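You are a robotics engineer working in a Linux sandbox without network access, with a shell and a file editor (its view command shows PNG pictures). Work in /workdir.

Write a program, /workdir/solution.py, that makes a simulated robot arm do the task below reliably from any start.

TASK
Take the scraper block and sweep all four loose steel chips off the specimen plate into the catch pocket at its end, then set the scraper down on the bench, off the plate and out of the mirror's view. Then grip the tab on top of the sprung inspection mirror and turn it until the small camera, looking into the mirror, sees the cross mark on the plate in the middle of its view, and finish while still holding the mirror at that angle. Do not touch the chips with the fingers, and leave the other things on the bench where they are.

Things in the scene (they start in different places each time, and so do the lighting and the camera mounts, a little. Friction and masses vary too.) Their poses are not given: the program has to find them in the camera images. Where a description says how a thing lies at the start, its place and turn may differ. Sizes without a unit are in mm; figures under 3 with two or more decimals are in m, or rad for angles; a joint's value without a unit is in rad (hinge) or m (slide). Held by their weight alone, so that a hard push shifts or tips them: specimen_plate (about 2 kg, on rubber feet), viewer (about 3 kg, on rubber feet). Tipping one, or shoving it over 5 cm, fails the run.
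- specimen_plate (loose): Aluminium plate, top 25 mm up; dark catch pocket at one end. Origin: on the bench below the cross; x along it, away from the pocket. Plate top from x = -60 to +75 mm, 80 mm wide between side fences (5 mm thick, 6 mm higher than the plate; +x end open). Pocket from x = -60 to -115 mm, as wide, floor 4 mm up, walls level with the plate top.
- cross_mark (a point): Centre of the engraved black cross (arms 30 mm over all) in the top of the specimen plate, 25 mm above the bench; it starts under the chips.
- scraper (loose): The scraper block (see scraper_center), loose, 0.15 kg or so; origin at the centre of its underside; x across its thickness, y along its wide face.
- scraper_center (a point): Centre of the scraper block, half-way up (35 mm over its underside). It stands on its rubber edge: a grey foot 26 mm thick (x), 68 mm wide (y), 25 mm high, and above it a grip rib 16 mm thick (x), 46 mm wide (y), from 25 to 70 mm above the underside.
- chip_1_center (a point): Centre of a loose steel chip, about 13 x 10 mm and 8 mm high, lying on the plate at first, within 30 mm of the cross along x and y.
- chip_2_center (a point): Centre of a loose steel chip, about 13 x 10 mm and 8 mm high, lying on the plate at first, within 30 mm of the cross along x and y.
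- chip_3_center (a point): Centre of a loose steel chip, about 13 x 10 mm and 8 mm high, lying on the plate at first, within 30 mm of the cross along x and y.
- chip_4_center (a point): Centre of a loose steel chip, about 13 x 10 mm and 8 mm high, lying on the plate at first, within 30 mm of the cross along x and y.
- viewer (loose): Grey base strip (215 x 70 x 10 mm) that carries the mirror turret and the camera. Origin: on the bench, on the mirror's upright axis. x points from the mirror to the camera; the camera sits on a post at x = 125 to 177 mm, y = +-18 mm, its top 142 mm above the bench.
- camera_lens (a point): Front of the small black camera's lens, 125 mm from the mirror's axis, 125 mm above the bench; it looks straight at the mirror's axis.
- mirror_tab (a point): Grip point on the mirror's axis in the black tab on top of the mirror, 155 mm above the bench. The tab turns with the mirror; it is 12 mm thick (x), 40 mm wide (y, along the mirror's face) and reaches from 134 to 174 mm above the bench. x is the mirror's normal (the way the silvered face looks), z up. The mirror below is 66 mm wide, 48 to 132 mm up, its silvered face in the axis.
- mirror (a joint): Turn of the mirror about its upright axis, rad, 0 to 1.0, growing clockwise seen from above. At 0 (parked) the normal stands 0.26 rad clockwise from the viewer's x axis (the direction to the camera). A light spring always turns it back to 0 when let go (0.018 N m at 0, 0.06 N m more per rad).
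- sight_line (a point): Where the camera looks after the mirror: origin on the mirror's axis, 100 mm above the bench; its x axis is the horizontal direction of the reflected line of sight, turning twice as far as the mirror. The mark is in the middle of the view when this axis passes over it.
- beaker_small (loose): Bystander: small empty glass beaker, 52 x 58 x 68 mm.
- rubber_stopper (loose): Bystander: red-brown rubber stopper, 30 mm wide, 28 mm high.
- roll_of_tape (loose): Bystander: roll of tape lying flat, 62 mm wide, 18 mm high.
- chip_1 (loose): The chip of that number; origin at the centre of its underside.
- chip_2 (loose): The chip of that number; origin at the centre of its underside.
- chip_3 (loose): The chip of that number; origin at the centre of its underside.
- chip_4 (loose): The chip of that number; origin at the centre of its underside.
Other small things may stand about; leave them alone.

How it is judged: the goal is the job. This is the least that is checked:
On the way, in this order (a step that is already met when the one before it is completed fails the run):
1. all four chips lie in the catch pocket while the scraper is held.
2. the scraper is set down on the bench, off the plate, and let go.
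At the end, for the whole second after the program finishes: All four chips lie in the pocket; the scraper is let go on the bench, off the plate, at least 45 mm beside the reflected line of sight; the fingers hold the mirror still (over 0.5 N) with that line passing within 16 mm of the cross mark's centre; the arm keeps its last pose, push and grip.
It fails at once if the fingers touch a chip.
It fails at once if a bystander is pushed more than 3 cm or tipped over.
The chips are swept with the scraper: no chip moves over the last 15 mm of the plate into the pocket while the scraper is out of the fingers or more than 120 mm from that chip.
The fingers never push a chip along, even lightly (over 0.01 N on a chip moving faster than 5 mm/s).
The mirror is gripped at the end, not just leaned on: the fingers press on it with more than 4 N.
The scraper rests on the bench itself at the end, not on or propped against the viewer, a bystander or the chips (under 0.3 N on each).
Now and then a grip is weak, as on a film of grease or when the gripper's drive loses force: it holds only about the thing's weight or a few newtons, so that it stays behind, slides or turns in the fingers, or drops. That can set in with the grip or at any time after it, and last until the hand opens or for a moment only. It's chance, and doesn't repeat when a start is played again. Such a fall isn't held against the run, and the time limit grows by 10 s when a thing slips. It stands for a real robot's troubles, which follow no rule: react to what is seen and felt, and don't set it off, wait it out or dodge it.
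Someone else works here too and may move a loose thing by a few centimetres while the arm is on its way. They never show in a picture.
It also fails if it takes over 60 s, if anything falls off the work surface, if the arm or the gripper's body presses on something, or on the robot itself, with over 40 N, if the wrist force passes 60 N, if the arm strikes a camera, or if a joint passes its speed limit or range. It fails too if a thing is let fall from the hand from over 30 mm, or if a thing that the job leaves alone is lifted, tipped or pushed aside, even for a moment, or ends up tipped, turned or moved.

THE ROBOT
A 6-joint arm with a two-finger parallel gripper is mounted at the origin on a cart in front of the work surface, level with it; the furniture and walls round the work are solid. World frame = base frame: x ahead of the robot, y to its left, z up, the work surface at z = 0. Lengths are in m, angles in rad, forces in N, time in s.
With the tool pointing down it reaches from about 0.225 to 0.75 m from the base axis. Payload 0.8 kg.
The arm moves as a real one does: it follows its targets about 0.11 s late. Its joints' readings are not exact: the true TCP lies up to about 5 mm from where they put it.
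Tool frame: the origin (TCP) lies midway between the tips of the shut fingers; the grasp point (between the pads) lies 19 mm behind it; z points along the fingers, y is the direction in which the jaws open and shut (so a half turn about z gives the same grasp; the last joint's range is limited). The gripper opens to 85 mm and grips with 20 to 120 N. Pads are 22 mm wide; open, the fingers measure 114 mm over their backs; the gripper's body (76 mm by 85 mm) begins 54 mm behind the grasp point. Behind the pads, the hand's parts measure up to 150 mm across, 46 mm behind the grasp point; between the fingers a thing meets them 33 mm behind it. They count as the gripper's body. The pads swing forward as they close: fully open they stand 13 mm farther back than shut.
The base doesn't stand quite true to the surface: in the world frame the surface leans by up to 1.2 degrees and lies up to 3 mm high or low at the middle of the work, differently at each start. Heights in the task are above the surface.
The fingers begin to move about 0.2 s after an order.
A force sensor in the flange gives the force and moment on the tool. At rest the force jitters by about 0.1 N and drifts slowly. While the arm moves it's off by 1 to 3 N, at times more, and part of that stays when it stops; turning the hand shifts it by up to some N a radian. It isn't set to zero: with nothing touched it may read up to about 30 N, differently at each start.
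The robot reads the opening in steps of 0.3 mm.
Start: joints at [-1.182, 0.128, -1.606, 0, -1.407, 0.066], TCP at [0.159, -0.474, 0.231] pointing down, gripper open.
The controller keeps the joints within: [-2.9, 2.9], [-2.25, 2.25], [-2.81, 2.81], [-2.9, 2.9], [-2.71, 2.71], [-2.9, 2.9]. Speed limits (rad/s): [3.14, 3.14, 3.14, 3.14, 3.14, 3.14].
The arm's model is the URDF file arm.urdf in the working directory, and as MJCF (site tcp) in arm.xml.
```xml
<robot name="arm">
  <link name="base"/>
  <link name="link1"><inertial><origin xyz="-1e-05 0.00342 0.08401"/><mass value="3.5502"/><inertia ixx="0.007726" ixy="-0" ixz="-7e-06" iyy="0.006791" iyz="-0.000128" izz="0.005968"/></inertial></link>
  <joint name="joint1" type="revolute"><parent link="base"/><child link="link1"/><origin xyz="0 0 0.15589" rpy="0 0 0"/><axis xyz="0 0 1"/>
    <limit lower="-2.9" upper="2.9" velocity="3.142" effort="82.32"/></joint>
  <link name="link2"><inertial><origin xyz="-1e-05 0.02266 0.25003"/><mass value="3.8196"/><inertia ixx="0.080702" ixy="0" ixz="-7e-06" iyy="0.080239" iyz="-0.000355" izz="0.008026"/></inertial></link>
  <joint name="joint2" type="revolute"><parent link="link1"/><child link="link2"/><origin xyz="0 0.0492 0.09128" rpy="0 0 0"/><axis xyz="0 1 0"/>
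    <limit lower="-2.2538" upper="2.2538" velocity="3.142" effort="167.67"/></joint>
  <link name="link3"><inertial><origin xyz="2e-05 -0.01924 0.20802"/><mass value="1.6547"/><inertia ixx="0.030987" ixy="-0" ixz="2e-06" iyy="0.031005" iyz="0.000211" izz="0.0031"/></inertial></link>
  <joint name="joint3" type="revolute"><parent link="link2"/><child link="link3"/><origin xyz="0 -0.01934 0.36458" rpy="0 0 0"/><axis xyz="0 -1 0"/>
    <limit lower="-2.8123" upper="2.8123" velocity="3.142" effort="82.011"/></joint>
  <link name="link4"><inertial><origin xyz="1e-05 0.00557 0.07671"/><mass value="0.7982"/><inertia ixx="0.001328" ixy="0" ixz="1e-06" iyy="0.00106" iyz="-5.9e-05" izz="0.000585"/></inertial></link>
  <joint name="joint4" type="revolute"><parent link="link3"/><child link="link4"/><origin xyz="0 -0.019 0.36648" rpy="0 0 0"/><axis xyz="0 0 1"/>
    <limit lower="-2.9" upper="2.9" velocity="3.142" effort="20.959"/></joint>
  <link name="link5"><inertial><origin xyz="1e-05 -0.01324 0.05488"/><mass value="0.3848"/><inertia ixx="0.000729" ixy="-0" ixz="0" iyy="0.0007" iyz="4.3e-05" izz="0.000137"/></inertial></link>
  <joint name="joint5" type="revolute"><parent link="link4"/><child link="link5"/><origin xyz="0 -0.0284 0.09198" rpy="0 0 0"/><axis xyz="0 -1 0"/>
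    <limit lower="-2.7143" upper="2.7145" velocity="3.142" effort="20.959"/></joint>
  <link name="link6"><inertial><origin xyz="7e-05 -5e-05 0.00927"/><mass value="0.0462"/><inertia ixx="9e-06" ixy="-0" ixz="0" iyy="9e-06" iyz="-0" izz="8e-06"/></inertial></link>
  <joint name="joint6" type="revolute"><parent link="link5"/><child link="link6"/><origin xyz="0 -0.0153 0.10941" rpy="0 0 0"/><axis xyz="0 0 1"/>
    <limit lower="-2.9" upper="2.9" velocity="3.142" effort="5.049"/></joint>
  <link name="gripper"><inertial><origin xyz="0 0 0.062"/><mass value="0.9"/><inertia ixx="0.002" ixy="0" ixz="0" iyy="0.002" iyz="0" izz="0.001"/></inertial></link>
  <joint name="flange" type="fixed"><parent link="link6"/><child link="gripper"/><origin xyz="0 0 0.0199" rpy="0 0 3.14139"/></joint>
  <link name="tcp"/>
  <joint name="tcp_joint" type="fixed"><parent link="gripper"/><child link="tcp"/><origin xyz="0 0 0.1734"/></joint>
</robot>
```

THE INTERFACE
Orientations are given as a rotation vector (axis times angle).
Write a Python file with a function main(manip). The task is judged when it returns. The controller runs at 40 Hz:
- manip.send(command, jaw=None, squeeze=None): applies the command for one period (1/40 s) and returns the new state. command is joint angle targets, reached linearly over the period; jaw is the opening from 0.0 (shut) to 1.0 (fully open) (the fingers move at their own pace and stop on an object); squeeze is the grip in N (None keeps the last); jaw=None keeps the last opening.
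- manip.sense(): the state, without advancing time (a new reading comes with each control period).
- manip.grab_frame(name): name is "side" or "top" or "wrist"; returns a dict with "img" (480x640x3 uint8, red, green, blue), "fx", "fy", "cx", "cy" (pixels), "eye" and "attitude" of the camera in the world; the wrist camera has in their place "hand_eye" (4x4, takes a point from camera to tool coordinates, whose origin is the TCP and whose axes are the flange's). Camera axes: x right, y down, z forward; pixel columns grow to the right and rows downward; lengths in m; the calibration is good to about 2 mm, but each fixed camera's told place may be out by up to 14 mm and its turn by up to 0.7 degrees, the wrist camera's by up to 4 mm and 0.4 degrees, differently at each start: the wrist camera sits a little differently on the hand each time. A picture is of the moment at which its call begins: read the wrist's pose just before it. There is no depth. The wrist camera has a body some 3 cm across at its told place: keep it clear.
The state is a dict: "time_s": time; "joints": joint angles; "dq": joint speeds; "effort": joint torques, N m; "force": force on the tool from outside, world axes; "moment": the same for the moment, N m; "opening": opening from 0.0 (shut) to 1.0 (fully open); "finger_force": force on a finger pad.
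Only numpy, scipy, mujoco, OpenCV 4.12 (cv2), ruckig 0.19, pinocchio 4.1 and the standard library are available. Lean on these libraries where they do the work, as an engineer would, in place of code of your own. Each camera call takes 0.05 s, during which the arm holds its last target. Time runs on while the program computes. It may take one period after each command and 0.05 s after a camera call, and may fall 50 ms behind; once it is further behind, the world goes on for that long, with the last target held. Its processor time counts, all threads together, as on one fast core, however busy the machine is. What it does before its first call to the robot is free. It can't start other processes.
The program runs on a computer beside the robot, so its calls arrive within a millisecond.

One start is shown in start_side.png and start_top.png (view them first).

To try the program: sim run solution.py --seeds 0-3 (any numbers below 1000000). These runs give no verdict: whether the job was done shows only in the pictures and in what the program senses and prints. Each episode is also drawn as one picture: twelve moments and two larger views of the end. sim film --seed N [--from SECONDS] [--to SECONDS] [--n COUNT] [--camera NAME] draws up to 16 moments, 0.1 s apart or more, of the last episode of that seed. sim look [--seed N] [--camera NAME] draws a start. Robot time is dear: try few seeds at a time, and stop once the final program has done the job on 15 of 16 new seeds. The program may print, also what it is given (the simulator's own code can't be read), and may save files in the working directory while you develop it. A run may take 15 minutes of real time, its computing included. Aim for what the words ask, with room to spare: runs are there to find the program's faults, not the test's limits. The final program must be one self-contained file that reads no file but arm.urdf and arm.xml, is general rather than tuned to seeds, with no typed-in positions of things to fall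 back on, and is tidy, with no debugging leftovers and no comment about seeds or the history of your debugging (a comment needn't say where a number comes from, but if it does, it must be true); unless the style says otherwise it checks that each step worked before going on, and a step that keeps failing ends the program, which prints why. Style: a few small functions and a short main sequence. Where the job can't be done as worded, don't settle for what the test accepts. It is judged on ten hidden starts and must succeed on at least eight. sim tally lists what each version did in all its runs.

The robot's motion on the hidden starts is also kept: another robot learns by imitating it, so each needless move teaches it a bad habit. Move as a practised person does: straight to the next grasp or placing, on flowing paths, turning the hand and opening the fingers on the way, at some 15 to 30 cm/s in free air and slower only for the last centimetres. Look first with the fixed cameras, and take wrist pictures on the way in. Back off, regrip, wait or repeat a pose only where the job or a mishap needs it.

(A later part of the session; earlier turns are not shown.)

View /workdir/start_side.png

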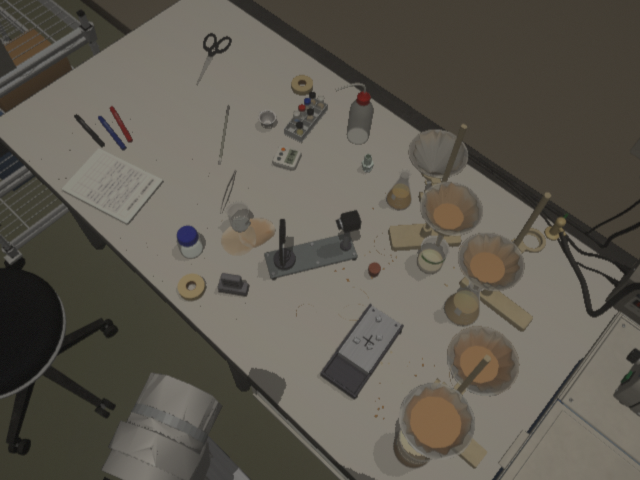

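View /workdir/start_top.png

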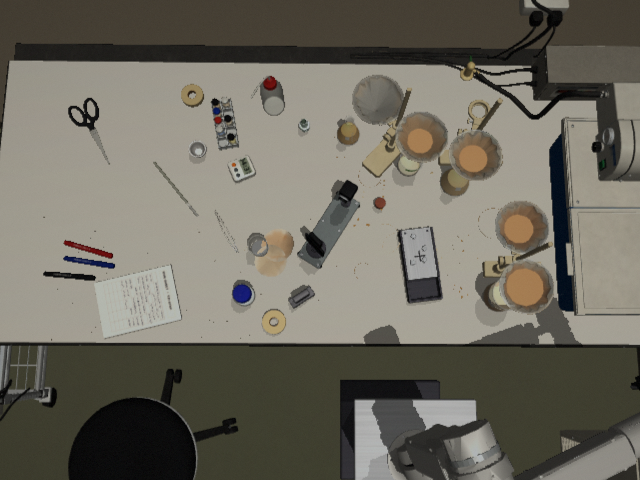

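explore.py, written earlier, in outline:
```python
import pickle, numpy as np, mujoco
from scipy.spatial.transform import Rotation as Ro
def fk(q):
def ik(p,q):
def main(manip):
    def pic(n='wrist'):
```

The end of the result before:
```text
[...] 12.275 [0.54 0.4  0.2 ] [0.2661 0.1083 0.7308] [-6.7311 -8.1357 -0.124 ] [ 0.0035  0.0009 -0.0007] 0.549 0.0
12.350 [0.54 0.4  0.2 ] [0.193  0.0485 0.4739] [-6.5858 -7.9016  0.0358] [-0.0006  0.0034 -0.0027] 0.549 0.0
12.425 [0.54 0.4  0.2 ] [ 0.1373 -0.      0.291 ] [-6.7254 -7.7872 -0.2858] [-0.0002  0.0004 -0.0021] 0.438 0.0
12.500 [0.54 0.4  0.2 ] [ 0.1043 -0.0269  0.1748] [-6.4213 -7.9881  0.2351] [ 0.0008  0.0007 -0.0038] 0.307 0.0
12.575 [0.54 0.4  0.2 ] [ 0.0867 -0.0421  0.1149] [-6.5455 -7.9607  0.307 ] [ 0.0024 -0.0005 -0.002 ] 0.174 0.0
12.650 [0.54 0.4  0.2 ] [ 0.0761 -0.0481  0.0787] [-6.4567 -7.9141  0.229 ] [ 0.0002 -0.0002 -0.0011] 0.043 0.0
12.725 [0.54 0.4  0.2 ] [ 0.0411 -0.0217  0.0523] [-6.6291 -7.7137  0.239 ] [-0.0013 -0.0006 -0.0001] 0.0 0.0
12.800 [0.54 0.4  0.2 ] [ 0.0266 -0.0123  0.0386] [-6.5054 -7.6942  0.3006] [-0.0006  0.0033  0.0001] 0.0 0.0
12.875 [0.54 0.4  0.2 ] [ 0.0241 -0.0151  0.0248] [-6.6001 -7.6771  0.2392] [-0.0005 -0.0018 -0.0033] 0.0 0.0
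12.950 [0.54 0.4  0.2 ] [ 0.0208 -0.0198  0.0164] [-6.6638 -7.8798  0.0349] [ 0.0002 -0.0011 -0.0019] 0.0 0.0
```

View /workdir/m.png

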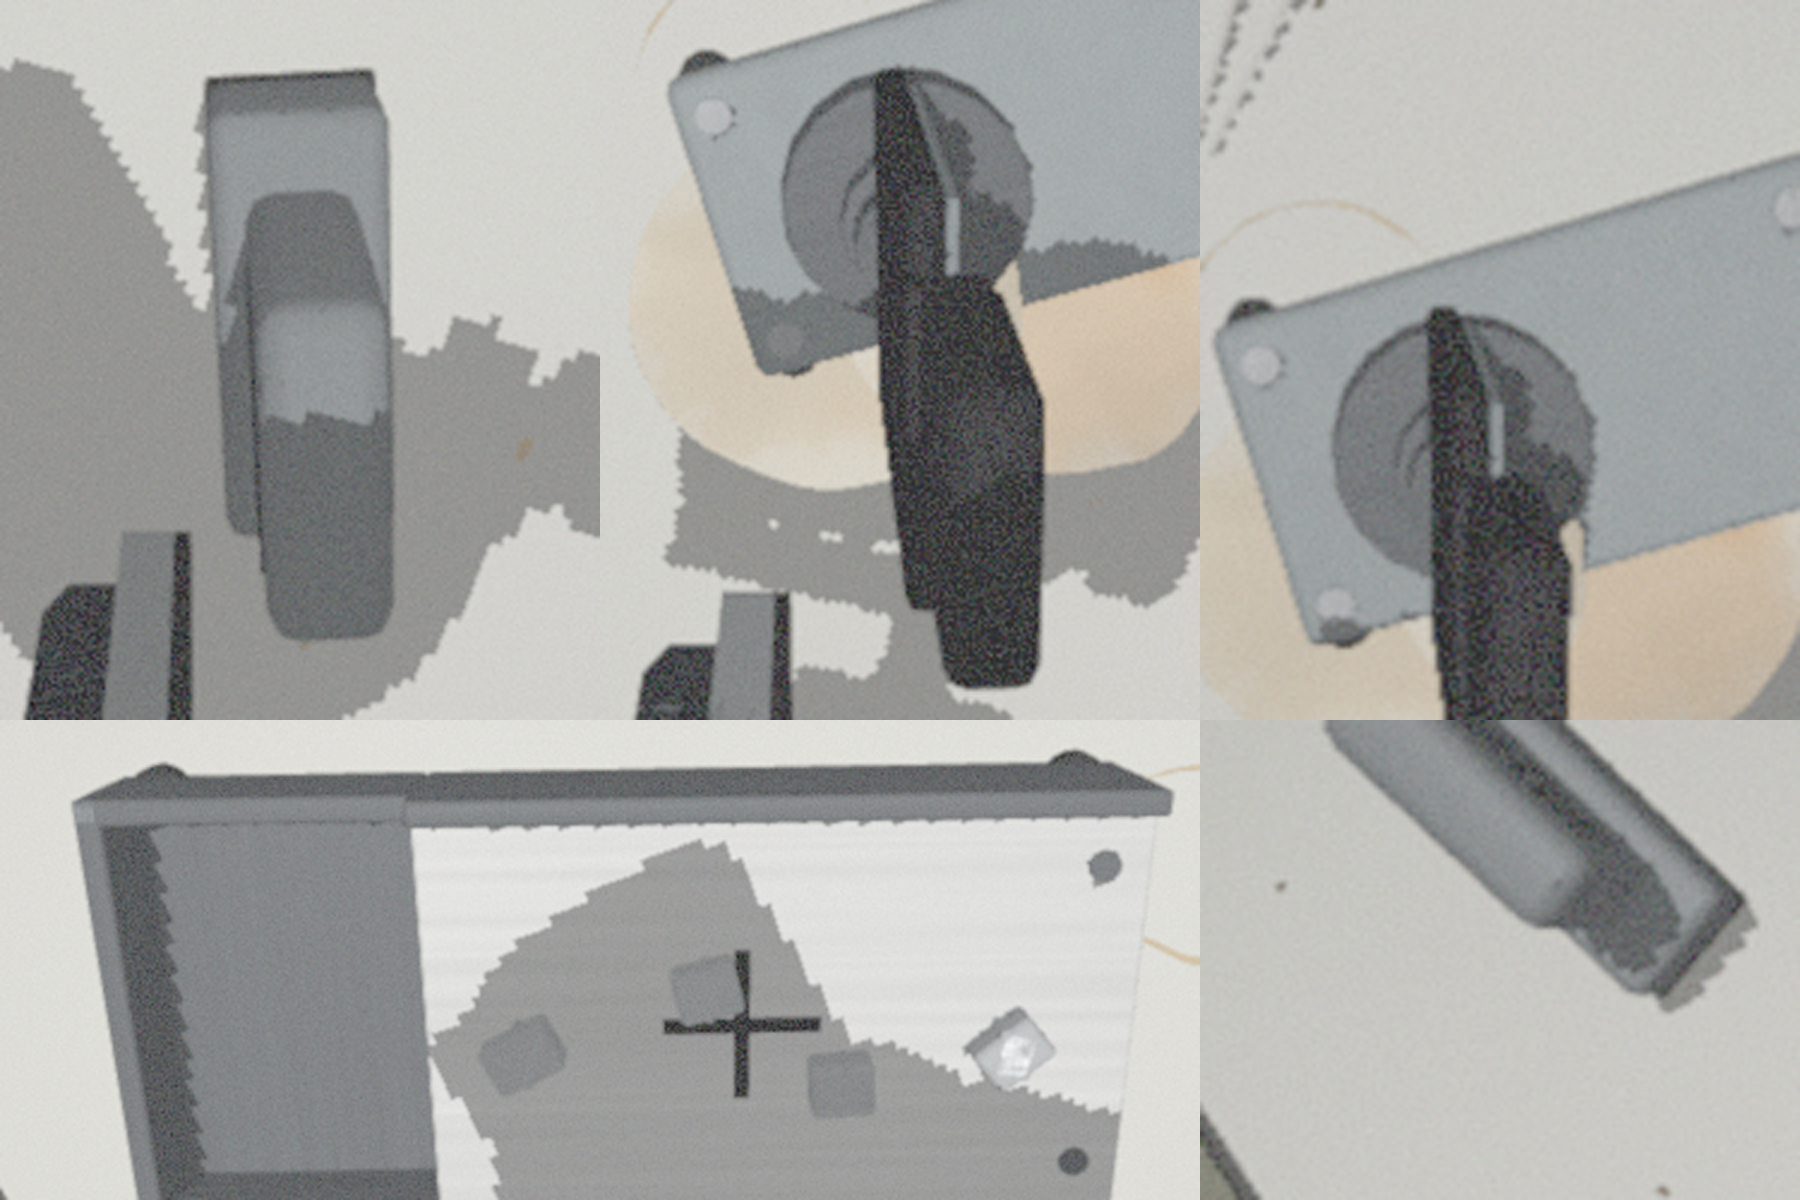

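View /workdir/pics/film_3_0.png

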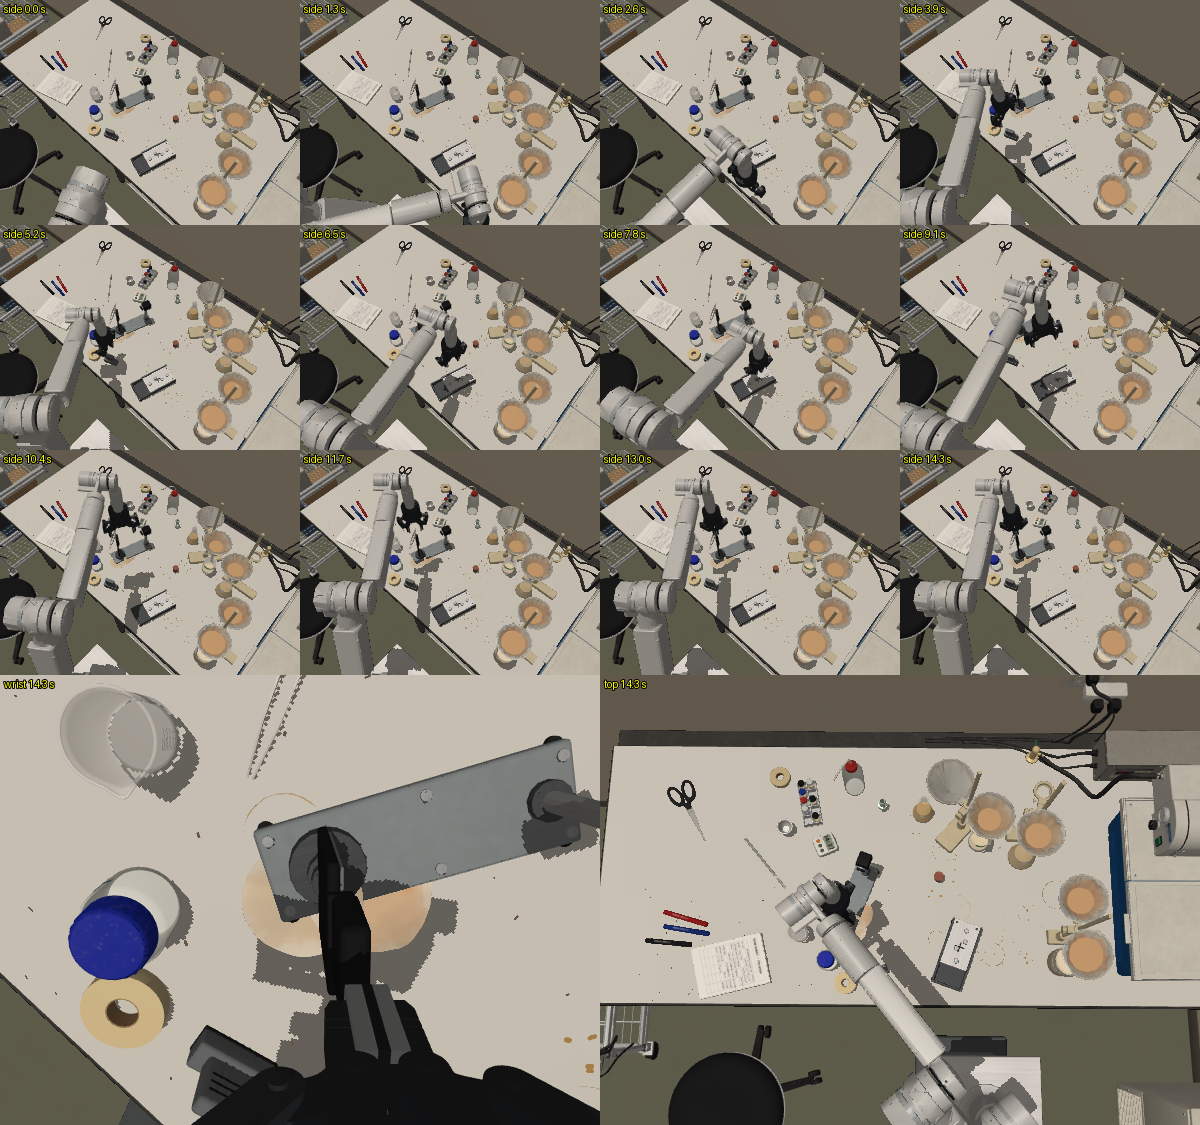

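```bash
cd /workdir; (for s in 0 1 $(seq 14 59); do echo $s; done) | xargs -P4 -I{} sim look --seed {} --camera top >/dev/null; mkdir -p looks; for s in $(seq 0 59); do cp pics/look_$s.png looks/top_$s.png; done
cat > vis.py <<'E'
import itertools
import cv2
import numpy as np
from scipy.spatial.transform import Rotation

cv2.setNumThreads(1)
MM = 0.001
BLACK, DARK, LIGHT, HIDDEN = 0, 1, 2, 9


def frame(x, y, z, yaw):
    """Upright 4x4 pose."""
    c, s = np.cos(yaw), np.sin(yaw)
    return np.array([[c, -s, 0, x], [s, c, 0, y], [0, 0, 1, z], [0, 0, 0, 1.0]])


def apply(pose, points):
    return np.asarray(points) @ pose[:3, :3].T + pose[:3, 3]


def heading(pose):
    return np.arctan2(pose[1, 0], pose[0, 0])


def unit(v):
    return v / (np.linalg.norm(v, axis=-1, keepdims=True) + 1e-12)


class Model:
    """A thing as boxes (x0, x1, y0, y1, z0, z1, edge radius, tone), in mm, with points along their edges."""

    def __init__(self, boxes, level, step):
        boxes = np.array(boxes, float)
        self.level = level * MM
        self.low, self.high, self.tone = boxes[:, 0:6:2] * MM, boxes[:, 1:6:2] * MM, boxes[:, 7]
        rows = []
        for low, high, radius in zip(self.low, self.high, boxes[:, 6] * MM):
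            for axis, a, b in itertools.product(range(3), (low, high), (low, high)):
                length = high[axis] - low[axis] - 2 * radius
                count = int(length / (step * MM))
                for k in range(count):
                    point = np.empty(3)
                    point[axis] = low[axis] + radius + length * (k + 0.5) / count
                    point[axis - 1], point[axis - 2] = a[axis - 1], b[axis - 2]
                    rows.append([*point, *np.eye(3)[axis], radius])
        self.points, self.along, self.radius = np.hsplit(np.array(rows), [3, 6])

    def tones(self, eye, points):
        """Tone of the first box that each ray from the eye meets; the bench is light."""
        slope = 1 / (points - eye + 1e-12)[:, None]
        a, b = (self.low - eye) * slope, (self.high - eye) * slope
        enter, leave = np.minimum(a, b).max(2), np.maximum(a, b).min(2)
        enter[enter > leave] = np.inf
        return np.where(np.isfinite(enter.min(1)), self.tone[enter.argmin(1)], LIGHT)

    def outline(self, pose, view):
        """Visible edge points, with the direction from their darker to their lighter side."""
        eye = apply(np.linalg.inv(pose), view.eye)
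        normal = unit(np.cross(self.along, self.points - eye))
        ahead, behind = (self.tones(eye, self.points + side * 0.2 * MM * normal) for side in (1, -1))
        normal *= np.sign(ahead - behind)[:, None]
        points = self.points - normal * self.radius * (np.abs(normal).sum(1, keepdims=True) - 1)
        keep = (ahead != behind) & (np.maximum(ahead, behind) != HIDDEN)
        keep[keep] = view.sees(apply(pose, points[keep]))
        return points[keep], normal[keep]


class View:
    """A picture with its camera's pose; a wrist picture also knows where the fingers hide things."""

    def __init__(self, shot, pose, tool=None, gap=0.0):
        self.rgb, self.pose, self.eye, self.tool = shot["img"], pose, pose[:3, 3], tool
        self.focal, self.centre = np.array([shot["fx"], shot["fy"]]), np.array([shot["cx"], shot["cy"]])
        self.shade = cv2.log(cv2.cvtColor(self.rgb, cv2.COLOR_RGB2GRAY).astype(np.float32) + 15)
        self.gap = gap

    def project(self, points):
        local = (points - self.eye) @ self.pose[:3, :3]
        return local[..., :2] / local[..., 2:] * self.focal + self.centre

    def sees(self, points):
        pixel = self.project(points)
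        seen = ((pixel > 4) & (pixel < np.array(self.rgb.shape[1::-1]) - 5)).all(-1)
        return seen

    def sample(self, image, pixels):
        return cv2.remap(image, pixels.astype(np.float32), None, cv2.INTER_LINEAR, borderMode=cv2.BORDER_REPLICATE)

    def plan(self, image, pose, cell, half):
        """The picture redrawn on the xy plane of a pose: rows along x, columns along y, 2 * half + 1 cells each."""
        to_camera = np.linalg.inv(self.pose) @ pose
        lens = np.array([[self.focal[0], 0, self.centre[0]], [0, self.focal[1], self.centre[1]], [0, 0, 1]])
        grid = np.array([[0, cell, -cell * half[0]], [cell, 0, -cell * half[1]], [0, 0, 1]])
        return cv2.warpPerspective(image, lens @ to_camera[:3, [0, 1, 3]] @ grid, (2 * half[1] + 1, 2 * half[0] + 1),
                                   flags=cv2.INTER_LINEAR | cv2.WARP_INVERSE_MAP, borderMode=cv2.BORDER_REPLICATE)


def search(model, view, guess, reach, turns, cell, count=1):
    """Slide and turn the model's outline over the picture round a guess; returns the best poses."""
    points, normals = model.outline(guess, view)
    keep = np.flatnonzero(np.abs(points[:, 2] - model.level) < 50 * MM)
    if len(keep) < 8:
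        return []
    keep = keep[np.linspace(0, len(keep) - 1, min(len(keep), 64)).astype(int)]
    points, normals = points[keep], normals[keep]
    level = apply(guess, [0, 0, model.level])
    span = int(reach / cell)
    margin = int((np.linalg.norm(points[:, :2], axis=1).max() + 60 * MM) / cell)
    plan = cv2.GaussianBlur(view.plan(view.shade, frame(*level, 0), cell, [span + margin] * 2), (0, 0), 0.8)
    gx, gy = np.gradient(plan)
    size = np.hypot(gx, gy) + 0.03
    angles = np.arange(16) * np.pi / 8
    fields = [(np.maximum(gx * float(np.cos(a)) + gy * float(np.sin(a)), 0) / size) ** 2 for a in angles]
    best = np.zeros((2 * span + 1,) * 2, np.float32)
    best_turn = np.zeros_like(best)
    for turn in turns:
        pose = frame(*guess[:3, 3], turn) @ frame(*-guess[:3, 3], 0) @ guess
        rays = apply(pose, points) - view.eye
        spots = view.eye + rays * ((level[2] - view.eye[2]) / rays[:, 2:]) - level
        cells = np.clip(np.rint(spots[:, :2] / cell).astype(int) + margin, 0, 2 * margin)
        facing = normals @ pose[:3, :3].T
        bins = np.rint(np.arctan2(facing[:, 1], facing[:, 0]) * 8 / np.pi).astype(int) % 16
        score = np.zeros_like(best)
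        for (i, j), k in zip(cells.tolist(), bins.tolist()):
            score += fields[k][i:i + 2 * span + 1, j:j + 2 * span + 1]
        best_turn[score > best] = turn
        np.maximum(best, score, out=best)
    poses = []
    for _ in range(count):
        i, j = np.unravel_index(best.argmax(), best.shape)
        place = guess[:3, 3] + [(i - span) * cell, (j - span) * cell, 0]
        poses.append(frame(*place, best_turn[i, j]) @ frame(*-guess[:3, 3], 0) @ guess)
        cv2.circle(best, (int(j), int(i)), int(20 * MM / cell), 0, -1)
    return poses


def fit(model, view, guess, slack, ranges, dbg=None):
    """Pull the model's outline onto the picture's edges; returns the pose and the share of it that matched.

    slack is how far the pose may be from the guess: three shifts and three turns, in the model's axes."""
    def posed(change):
        step = np.eye(4)
        step[:3, :3], step[:3, 3] = Rotation.from_rotvec(change[3:]).as_matrix(), change[:3]
        return guess @ step

    change, slack = np.zeros(6), np.array(slack)
    for reach in ranges:
        pose = posed(change)
        points, normals = model.outline(pose, view)
        if len(points) < 8:
            return guess, 0.0
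        pixels = view.project(apply(pose, points))
        tangents = view.project(apply(pose, points + 0.1 * MM * np.cross(normals, unit(points - apply(np.linalg.inv(pose), view.eye))))) - pixels
        across = unit(tangents[:, ::-1] * [1, -1])
        gain = ((view.project(apply(pose, points + 0.1 * MM * normals)) - pixels) * across).sum(1) / (0.1 * MM)
        across *= np.sign(gain)[:, None]
        offsets = np.arange(-reach - 2, reach + 3)
        line = pixels[:, None] + offsets[:, None] * across[:, None]
        profile = sum(view.sample(view.shade, line + k * unit(tangents)[:, None]) for k in (-1, 0, 1)) / 3
        slope = profile[:, 2:] - profile[:, :-2]
        left, middle, right = slope[:, :-2], slope[:, 1:-1], slope[:, 2:]
        is_edge = (middle >= left) & (middle > right) & (middle > 0.05)
        where = offsets[2:-2] + 0.5 * (right - left) / np.maximum(2 * middle - left - right, 1e-6)
        strength = is_edge * np.minimum(middle, 0.2) / 0.2
        jacobian = np.abs(gain)[:, None] * np.hstack([normals, np.cross(points, normals)])
        start, rows = change.copy(), np.arange(len(points))
        for width in (0.7 * reach, 0.4 * reach, 0.25 * reach):
            miss = where - (jacobian @ (change - start))[:, None]
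            weights = strength / (1 + (miss / width) ** 2) ** 2
            pick = weights.argmax(1)
            miss, weight = miss[rows, pick], weights[rows, pick]
            weighted = jacobian.T * weight / width ** 2
            change += np.linalg.solve(weighted @ jacobian + np.diag(slack ** -2.0), weighted @ miss - change / slack ** 2)
    if dbg is not None: dbg.append((pixels, across, miss, weight, points))
    return posed(change), float(np.mean((np.abs(miss) < 1.5) * np.sqrt(strength[rows, pick])))


PLATE = Model([(-120, -60, -45, 45, 2, 25, 0, DARK), (-60, 75, -40, 40, 2, 25, 0, LIGHT),
               (-60, 75, 40, 45, 2, 31, 0, DARK), (-60, 75, -45, -40, 2, 31, 0, DARK),
               (-15, 15, -1.25, 1.25, 25, 25.1, 0, BLACK), (-1.25, 1.25, -15, 15, 25, 25.1, 0, BLACK)], 25, 5)
SCRAPER = Model([(-13, 13, -34, 34, 0, 4, 0, DARK), (-13, 13, -34, 34, 4, 25, 2, DARK), (-8, 8, -23, 23, 22, 70, 3, DARK)], 20, 3)
VIEWER = Model([(-35, 180, -35, 35, 2, 10, 1, DARK), (-6, 6, -20, 20, 134, 174, 2, BLACK),
                (130, 177, -18, 18, 108, 142, 2, BLACK)], 10, 5)
E
cat > t1.py <<'E'
import pickle,time
from vis import *
from explore import fk
np.set_printoptions(precision=4,suppress=True,linewidth=200)
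log,fr=pickle.load(open('data/ex0.pkl','rb'))
def wv(f):
    x,R=fk(f['s']['joints']);T=np.eye(4);T[:3,:3]=R;T[:3,3]=x
    return View(f,T@f['hand_eye'])
def draw(v,d,k=3):
    px,ac,miss,w,_=d
    im=cv2.resize((255*(v.rgb/200.).clip(0,1)**.6).astype(np.uint8),None,fx=k,fy=k,interpolation=cv2.INTER_CUBIC)
    for p,a,m,ww in zip(px,ac,miss,w): cv2.circle(im,tuple(np.rint((p+.5)*k-.5).astype(int).tolist()),1,(0,255,0) if ww>.1 else (255,0,0),-1)
    return im
def desc(T): return np.r_[T[:3,3]*1e3,np.degrees([heading(T),T[0,2],T[1,2]])].round(2)
if __name__=='__main__':
  ims=[]
  for M,g,ids in((SCRAPER,frame(.39,.315,0,.28),(7,8,12)),(PLATE,frame(.46,.07,0,-.35),(6,9,10,11,12)),(VIEWER,frame(.54,.40,0,-.38),(13,14))):
    for i in ids:
        t=time.process_time();v=wv(fr[i]);c=search(M,v,g,.06,np.arange(-.3,.31,.05),.002)[0];t1=time.process_time()
        d=[];T,q=fit(M,v,c,(.02,.02,.008,.02,.02,.1),(8,4,3),d)
        print(i,desc(c),desc(T),round(q,2),len(d[0][0]),t1-t,time.process_time()-t1)
        if i in(8,10,13,14): ims.append(draw(v,d[0],2)[100:900,300 if i!=10 else 80:][:,:960])
  cv2.imwrite('m.png',np.vstack([np.hstack(ims[:2]),np.hstack(ims[2:])])[...,::-1])
E
python3 t1.py
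```

View /workdir/m.png

```text
7 [384.   305.     0.    18.91   0.     0.  ] [383.2  306.27   0.44  19.05   0.47   0.06] 0.97 81 0.008413661000000072 0.00367227399999992
8 [384.   305.     0.    18.91   0.     0.  ] [383.94 306.5    1.33  19.1    0.52  -0.17] 0.93 87 0.005447608999999964 0.0031023580000000273
12 [378.   309.     0.    18.91   0.     0.  ] [378.7  308.77   2.22  19.26   1.18   0.32] 0.95 105 0.005510820000000027 0.0032324670000001277
6 [454.    66.     0.   -20.05   0.     0.  ] [454.51  67.08  -0.16 -19.25   0.42   0.13] 0.91 241 0.00778011600000017 0.006046775999999809
9 [454.    68.     0.   -20.05   0.     0.  ] [453.87  68.9   -0.54 -19.34   0.78  -0.38] 0.98 240 0.007083544999999969 0.00554976000000007
10 [454.    68.     0.   -20.05   0.     0.  ] [454.63  68.88   0.1  -19.32   0.73  -0.41] 0.93 240 0.007230850000000011 0.005693989999999927
11 [454.    68.     0.   -20.05   0.     0.  ] [452.51  68.47  -1.15 -19.21   0.56   0.3 ] 0.99 243 0.007689094999999924 0.006272859000000075
12 [452.    68.     0.   -20.05   0.     0.  ] [452.04  68.26  -0.77 -19.21   0.57   0.08] 0.99 239 0.007185184000000122 0.005610178999999826
13 [526.   400.     0.   -18.91   0.     0.  ] [527.32 400.9   -0.05 -20.14  -0.16  -0.04] 0.68 168 0.007745073000000158 0.0033020249999999862
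14 [528.   400.     0.   -18.91   0.     0.  ] [528.02 400.55  -0.09 -20.17  -0.2   -0.5 ] 0.71 144 0.008038838000000048 0.0033749869999999405
cp: cannot stat 'pics/look_0.png': No such file or directory
```

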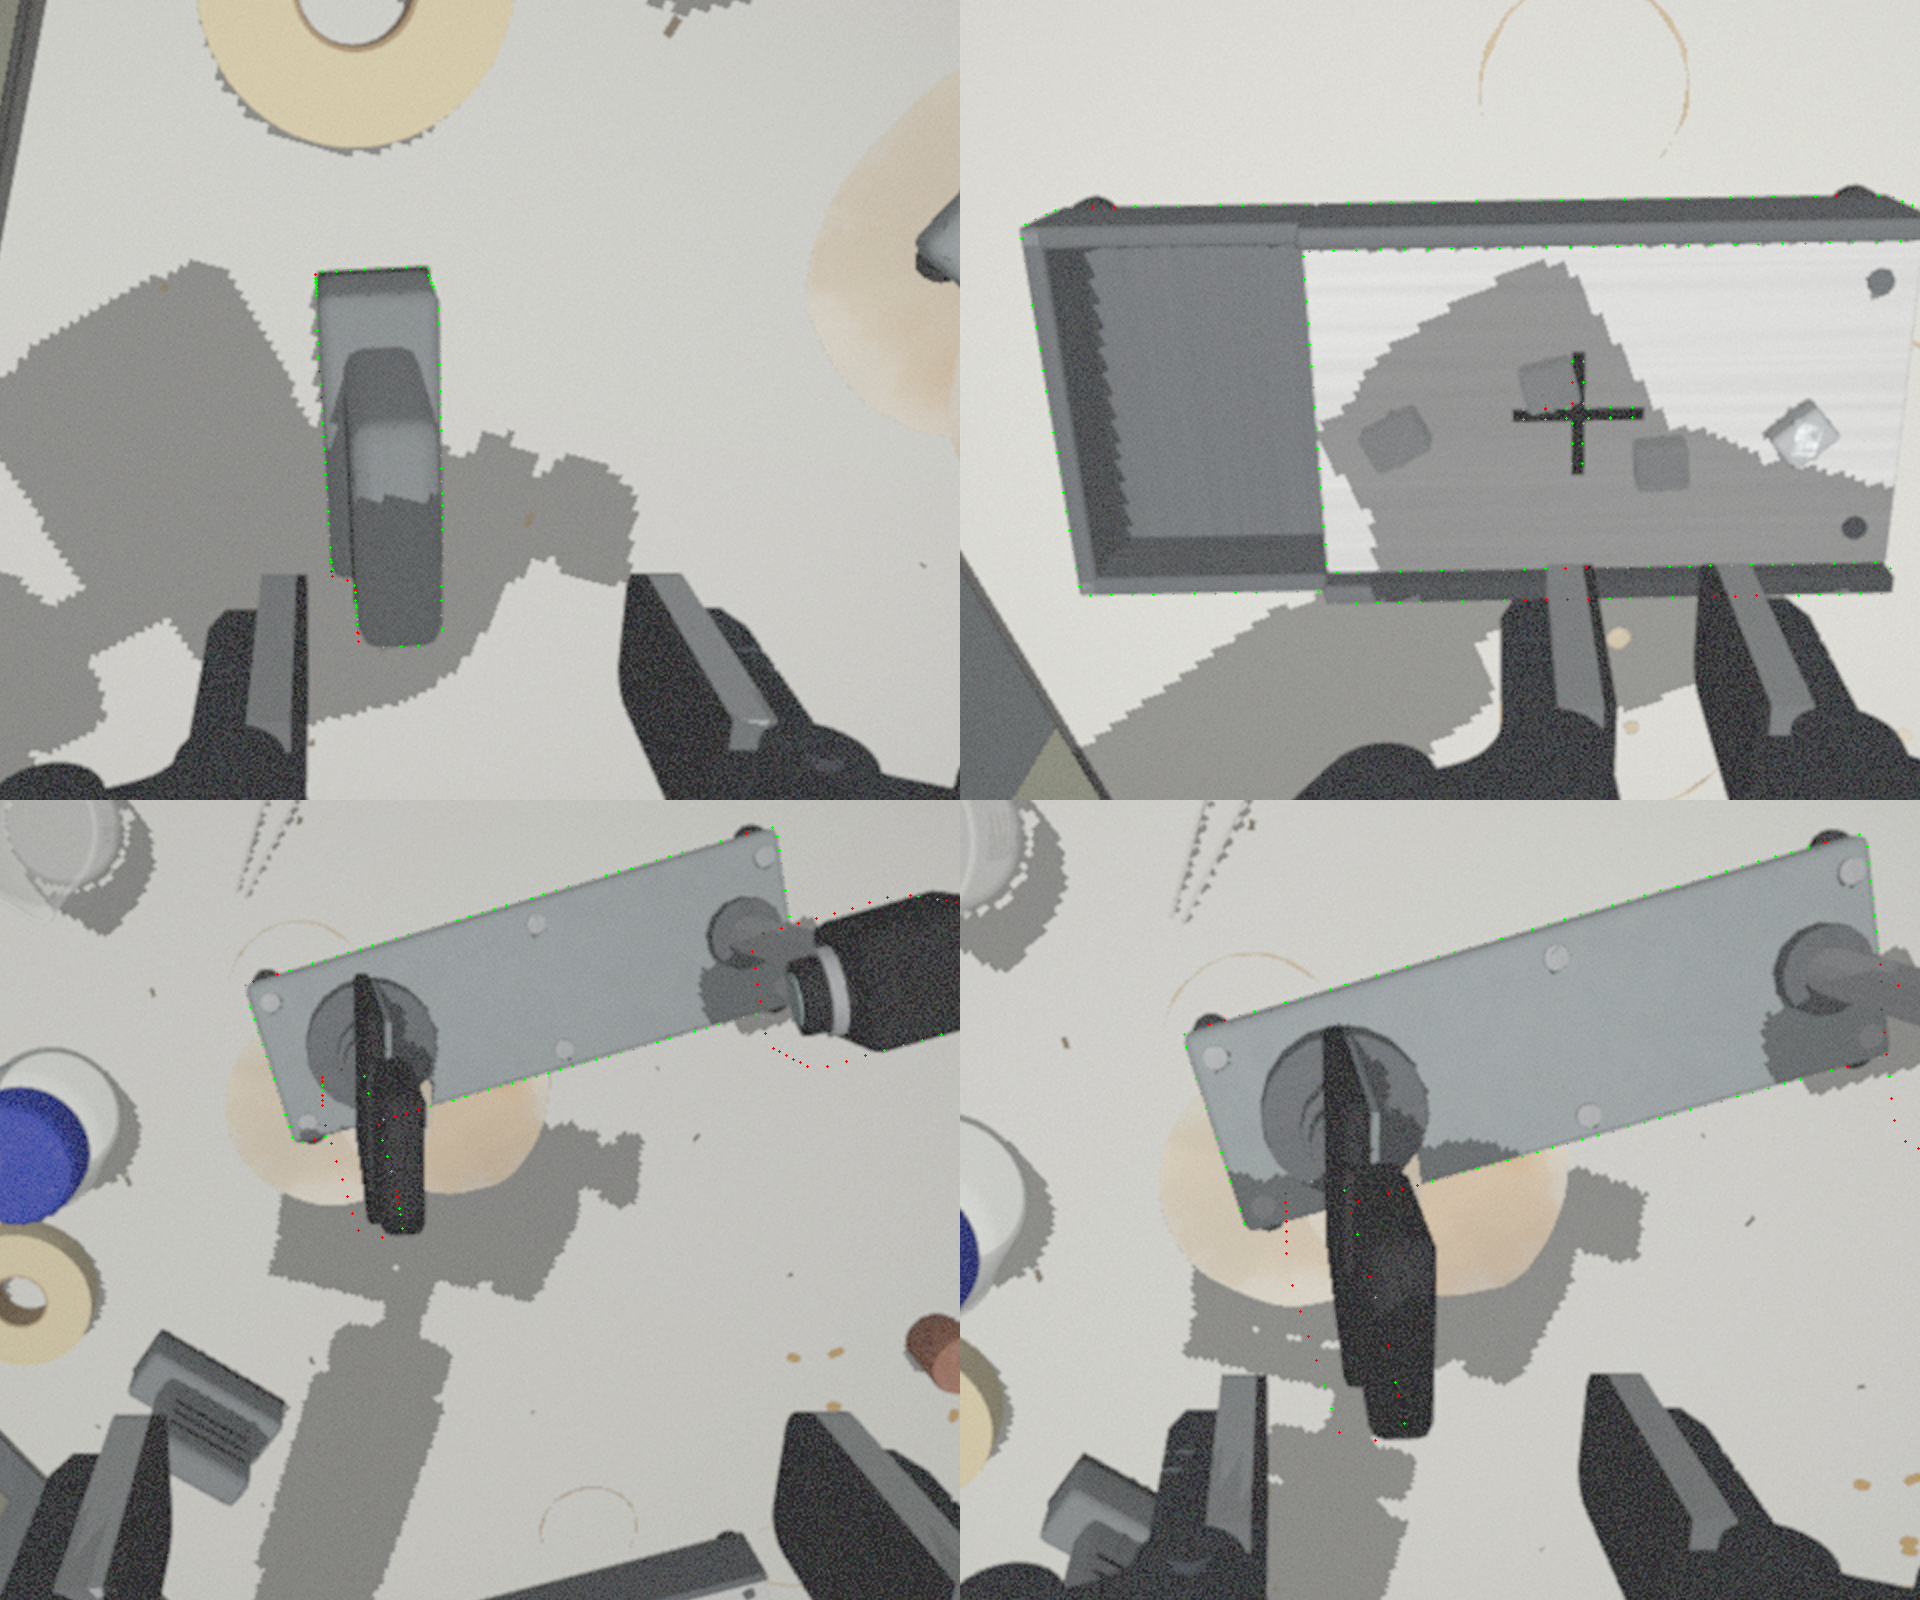

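```bash
cd /workdir; cat >> vis.py <<'E'
VIEWER = Model([(-40, 175, -35, 35, 2, 10, 1, DARK), (-15, 15, -33, 33, 48, 174, 0, HIDDEN),
                (125, 141, -13, 13, 112, 138, 0, HIDDEN), (141, 177, -18, 18, 108, 142, 2, BLACK)], 10, 5)
MIRROR = Model([(-6, 6, -20, 20, 134, 174, 2, BLACK), (-6, 0, -35, 35, 46, 134, 1, BLACK)], 155, 3)
def pads(gap, tip):
    return Model([(-11, 11, gap/2, gap/2+7.5, tip-37, tip, 0, DARK), (-11, 11, -gap/2-7.5, -gap/2, tip-37, tip, 0, DARK),
       (-13, 13, gap/2+3, gap/2+25, tip-60, tip-7, 0, HIDDEN), (-13, 13, -gap/2-25, -gap/2-3, tip-60, tip-7, 0, HIDDEN)], tip, 1.5)
E
cat > t2.py <<'E'
from t1 import *
ims=[]
def resid(v,T,d):
    px,ac,miss,w,P=d
    dist=np.linalg.norm(apply(T,P)-v.eye,axis=1); mm=miss*dist/533*1e3
    groups=np.split(np.arange(len(P)),np.flatnonzero(np.linalg.norm(np.diff(P,axis=0),axis=1)>.006)+1)
    for g in groups:
        if len(g)>2: print('   ',(P[g[0]]*1e3).round(),(P[g[-1]]*1e3).round(),len(g),np.median(mm[g]).round(2),w[g].mean().round(2))
for i in (13,14):
    v=wv(fr[i]);d=[];c=search(VIEWER,v,frame(.54,.40,0,-.38),.06,np.arange(-.3,.31,.05),.002)[0]
    T,q=fit(VIEWER,v,c,(.02,.02,.008,.02,.02,.1),(8,4,3),d);print(desc(T),q);resid(v,T,d[0])
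    T2,q=fit(MIRROR,v,T@frame(0,0,0,-.26),(.005,.005,.001,.003,.003,.03),(12,6,4),d);print(desc(T2),q,desc(np.linalg.inv(T)@T2));resid(v,T2,d[1])
    ims.append(draw(v,[np.concatenate(x) for x in zip(*d)],3)[200:1200,700:1920])
for i,gap,tip in((7,85,-13),(8,46.7,-3),(9,46.7,-3),(12,85,-13),(13,85,-13),(14,46.7,-3)):
    v=View(fr[i],fr[i]['hand_eye']);d=[]
    T,q=fit(pads(gap,tip),v,np.eye(4),(.004,.004,.004,1e-5,1e-5,1e-5),(16,8,4,3),d);print(i,desc(T),q);resid(v,T,d[0])
    if i in(7,8): ims.append(draw(v,d[0],3)[940:,600:1820])
cv2.imwrite('m.png',np.vstack([np.hstack(ims[:2]),np.hstack(ims[2:])])[...,::-1])
E
python3 t2.py
```

View /workdir/m.png

```text
[532.32 399.42   1.48 -20.34   0.69  -0.48] 0.886956512928009
    [-36.  35.   2.] [171.  35.   2.] 42 -0.04 0.85
    [ 24. -35.  10.] [161. -35.  10.] 28 -0.05 0.91
    [-40. -31.  10.] [-40.  31.  10.] 13 0.1 0.89
    [175. -10.  10.] [175.  31.  10.] 9 0.14 0.7
    [146.  18. 108.] [172.  18. 108.] 6 -1.73 0.01
    [146. -17. 142.] [167. -17. 142.] 5 -0.21 0.75
    [142. -17. 128.] [142. -17. 138.] 3 -0.34 0.46
    [177.  17. 112.] [177.  17. 128.] 4 -0.4 0.42
[531.68 396.64   1.55 -34.14   0.74  -0.52] 0.8322024345397949 [  0.37  -2.83   0.08 -13.79   0.06  -0.02]
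    [ -2. -19. 174.] [  6.  16. 174.] 14 0.72 0.13
    [  5.  20. 138.] [  5.  20. 170.] 12 0.1 0.2
    [ -6. -32.  46.] [-6. 32. 46.] 22 0.08 0.8
    [ -0.  20. 134.] [ -0.  32. 134.] 5 -0.24 0.72
    [ -6. -35.  49.] [ -6. -35. 131.] 28 -0.01 0.75
    [-6. 35. 49.] [ -0.  35. 131.] 29 -0.09 0.9
[532.66 398.9   -0.13 -20.15  -0.55  -1.07] 0.8963544964790344
    [-36.  35.   2.] [171.  35.   2.] 42 -0.05 0.83
    [ 19. -35.  10.] [171. -35.  10.] 31 -0.08 0.79
    [-40. -26.  10.] [-40.  31.  10.] 12 0.04 0.94
    [175. -31.  10.] [175.  31.  10.] 13 0.08 0.66
[533.61 397.04  -0.31 -34.42  -0.35  -1.18] 0.7800539135932922 [  1.53  -1.43  -0.15 -14.28   0.23  -0.03]
    [ -2. -19. 174.] [  6.  16. 174.] 14 -0.01 0.29
    [ -6. -20. 158.] [ -6. -20. 170.] 5 -2364.78 0.0
    [  6.  20. 138.] [  6.  20. 170.] 12 0.05 0.22
    [ -6. -32.  46.] [-6. 32. 46.] 22 0.16 0.7
    [ -0.  20. 134.] [ -0.  32. 134.] 5 0.32 0.24
    [ -6. -35.  49.] [ -6. -35. 131.] 28 -0.15 0.67
    [-0. 35. 49.] [ -0.  35. 131.] 28 0.0 0.52
7 [-2.19  0.07 -2.93 -0.   -0.   -0.  ] 0.7123287916183472
    [-10.  42. -13.] [ 11.  49. -13.] 19 0.05 0.44
    [-11.  42. -35.] [-11.  42. -14.] 15 -0.02 0.83
    [-10. -42. -13.] [ 10. -42. -13.] 14 -0.26 0.33
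    [ 11. -49. -13.] [ 11. -43. -13.] 5 -1.15 0.0
    [-11. -42. -35.] [-11. -42. -14.] 15 0.12 0.57
8 [-1.6  -0.14 -3.08 -0.   -0.   -0.  ] 0.7158440947532654
    [-10.  23.  -3.] [11. 30. -3.] 19 0.01 0.55
    [-11.  23. -36.] [-11.  23.  -4.] 22 0.0 0.87
    [ -7. -23. -40.] [ -4. -23. -40.] 3 -0.17 0.16
    [-10. -23.  -3.] [ 10. -23.  -3.] 14 -0.03 0.76
    [ 11. -30.  -3.] [ 11. -24.  -3.] 5 -0.97 0.0
    [-11. -23. -36.] [-11. -23.  -4.] 22 0.01 0.7
    [ 11. -23. -13.] [ 11. -23.  -4.] 7 -0.05 0.42
9 [-1.54 -0.16 -3.16  0.   -0.   -0.  ] 0.781298816204071
    [-10.  23.  -3.] [11. 30. -3.] 19 0.02 0.56
    [-11.  23. -36.] [-11.  23.  -4.] 22 0.01 0.86
    [ -7. -23. -40.] [ -4. -23. -40.] 3 -0.23 0.13
    [-10. -23.  -3.] [ 10. -23.  -3.] 14 -0.06 0.77
    [ 11. -30.  -3.] [ 11. -24.  -3.] 5 -0.94 0.0
    [-11. -23. -36.] [-11. -23.  -4.] 22 -0.01 0.67
    [ 11. -23. -13.] [ 11. -23.  -4.] 7 0.13 0.3
12 [-2.13  0.02 -3.01 -0.   -0.   -0.  ] 0.698630154132843
    [-10.  42. -13.] [ 11.  49. -13.] 19 -0.0 0.45
    [-11.  42. -35.] [-11.  42. -14.] 15 -0.02 0.82
    [-10. -42. -13.] [ 10. -42. -13.] 14 -0.21 0.31
    [ 11. -49. -13.] [ 11. -43. -13.] 5 -0.73 0.0
    [-11. -42. -35.] [-11. -42. -14.] 15 0.1 0.52
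13 [-2.06 -0.03 -3.13 -0.   -0.   -0.  ] 0.7123287916183472
    [-10.  42. -13.] [ 11.  49. -13.] 19 0.03 0.46
    [-11.  42. -35.] [-11.  42. -14.] 15 -0.0 0.83
    [-10. -42. -13.] [ 10. -42. -13.] 14 -0.12 0.54
    [ 11. -49. -13.] [ 11. -43. -13.] 5 -0.63 0.0
    [-11. -42. -35.] [-11. -42. -14.] 15 0.12 0.45
14 [-1.63 -0.12 -3.07 -0.   -0.   -0.  ] 0.7553046941757202
    [-10.  23.  -3.] [11. 30. -3.] 19 0.02 0.54
    [-11.  23. -36.] [-11.  23.  -4.] 22 -0.0 0.87
    [ -7. -23. -40.] [ -4. -23. -40.] 3 0.07 0.33
    [-10. -23.  -3.] [ 10. -23.  -3.] 14 -0.11 0.6
    [ 11. -30.  -3.] [ 11. -24.  -3.] 5 1247.13 0.0
    [-11. -23. -36.] [-11. -23.  -4.] 22 0.02 0.67
    [ 11. -23. -13.] [ 11. -23.  -4.] 7 -0.06 0.53
```

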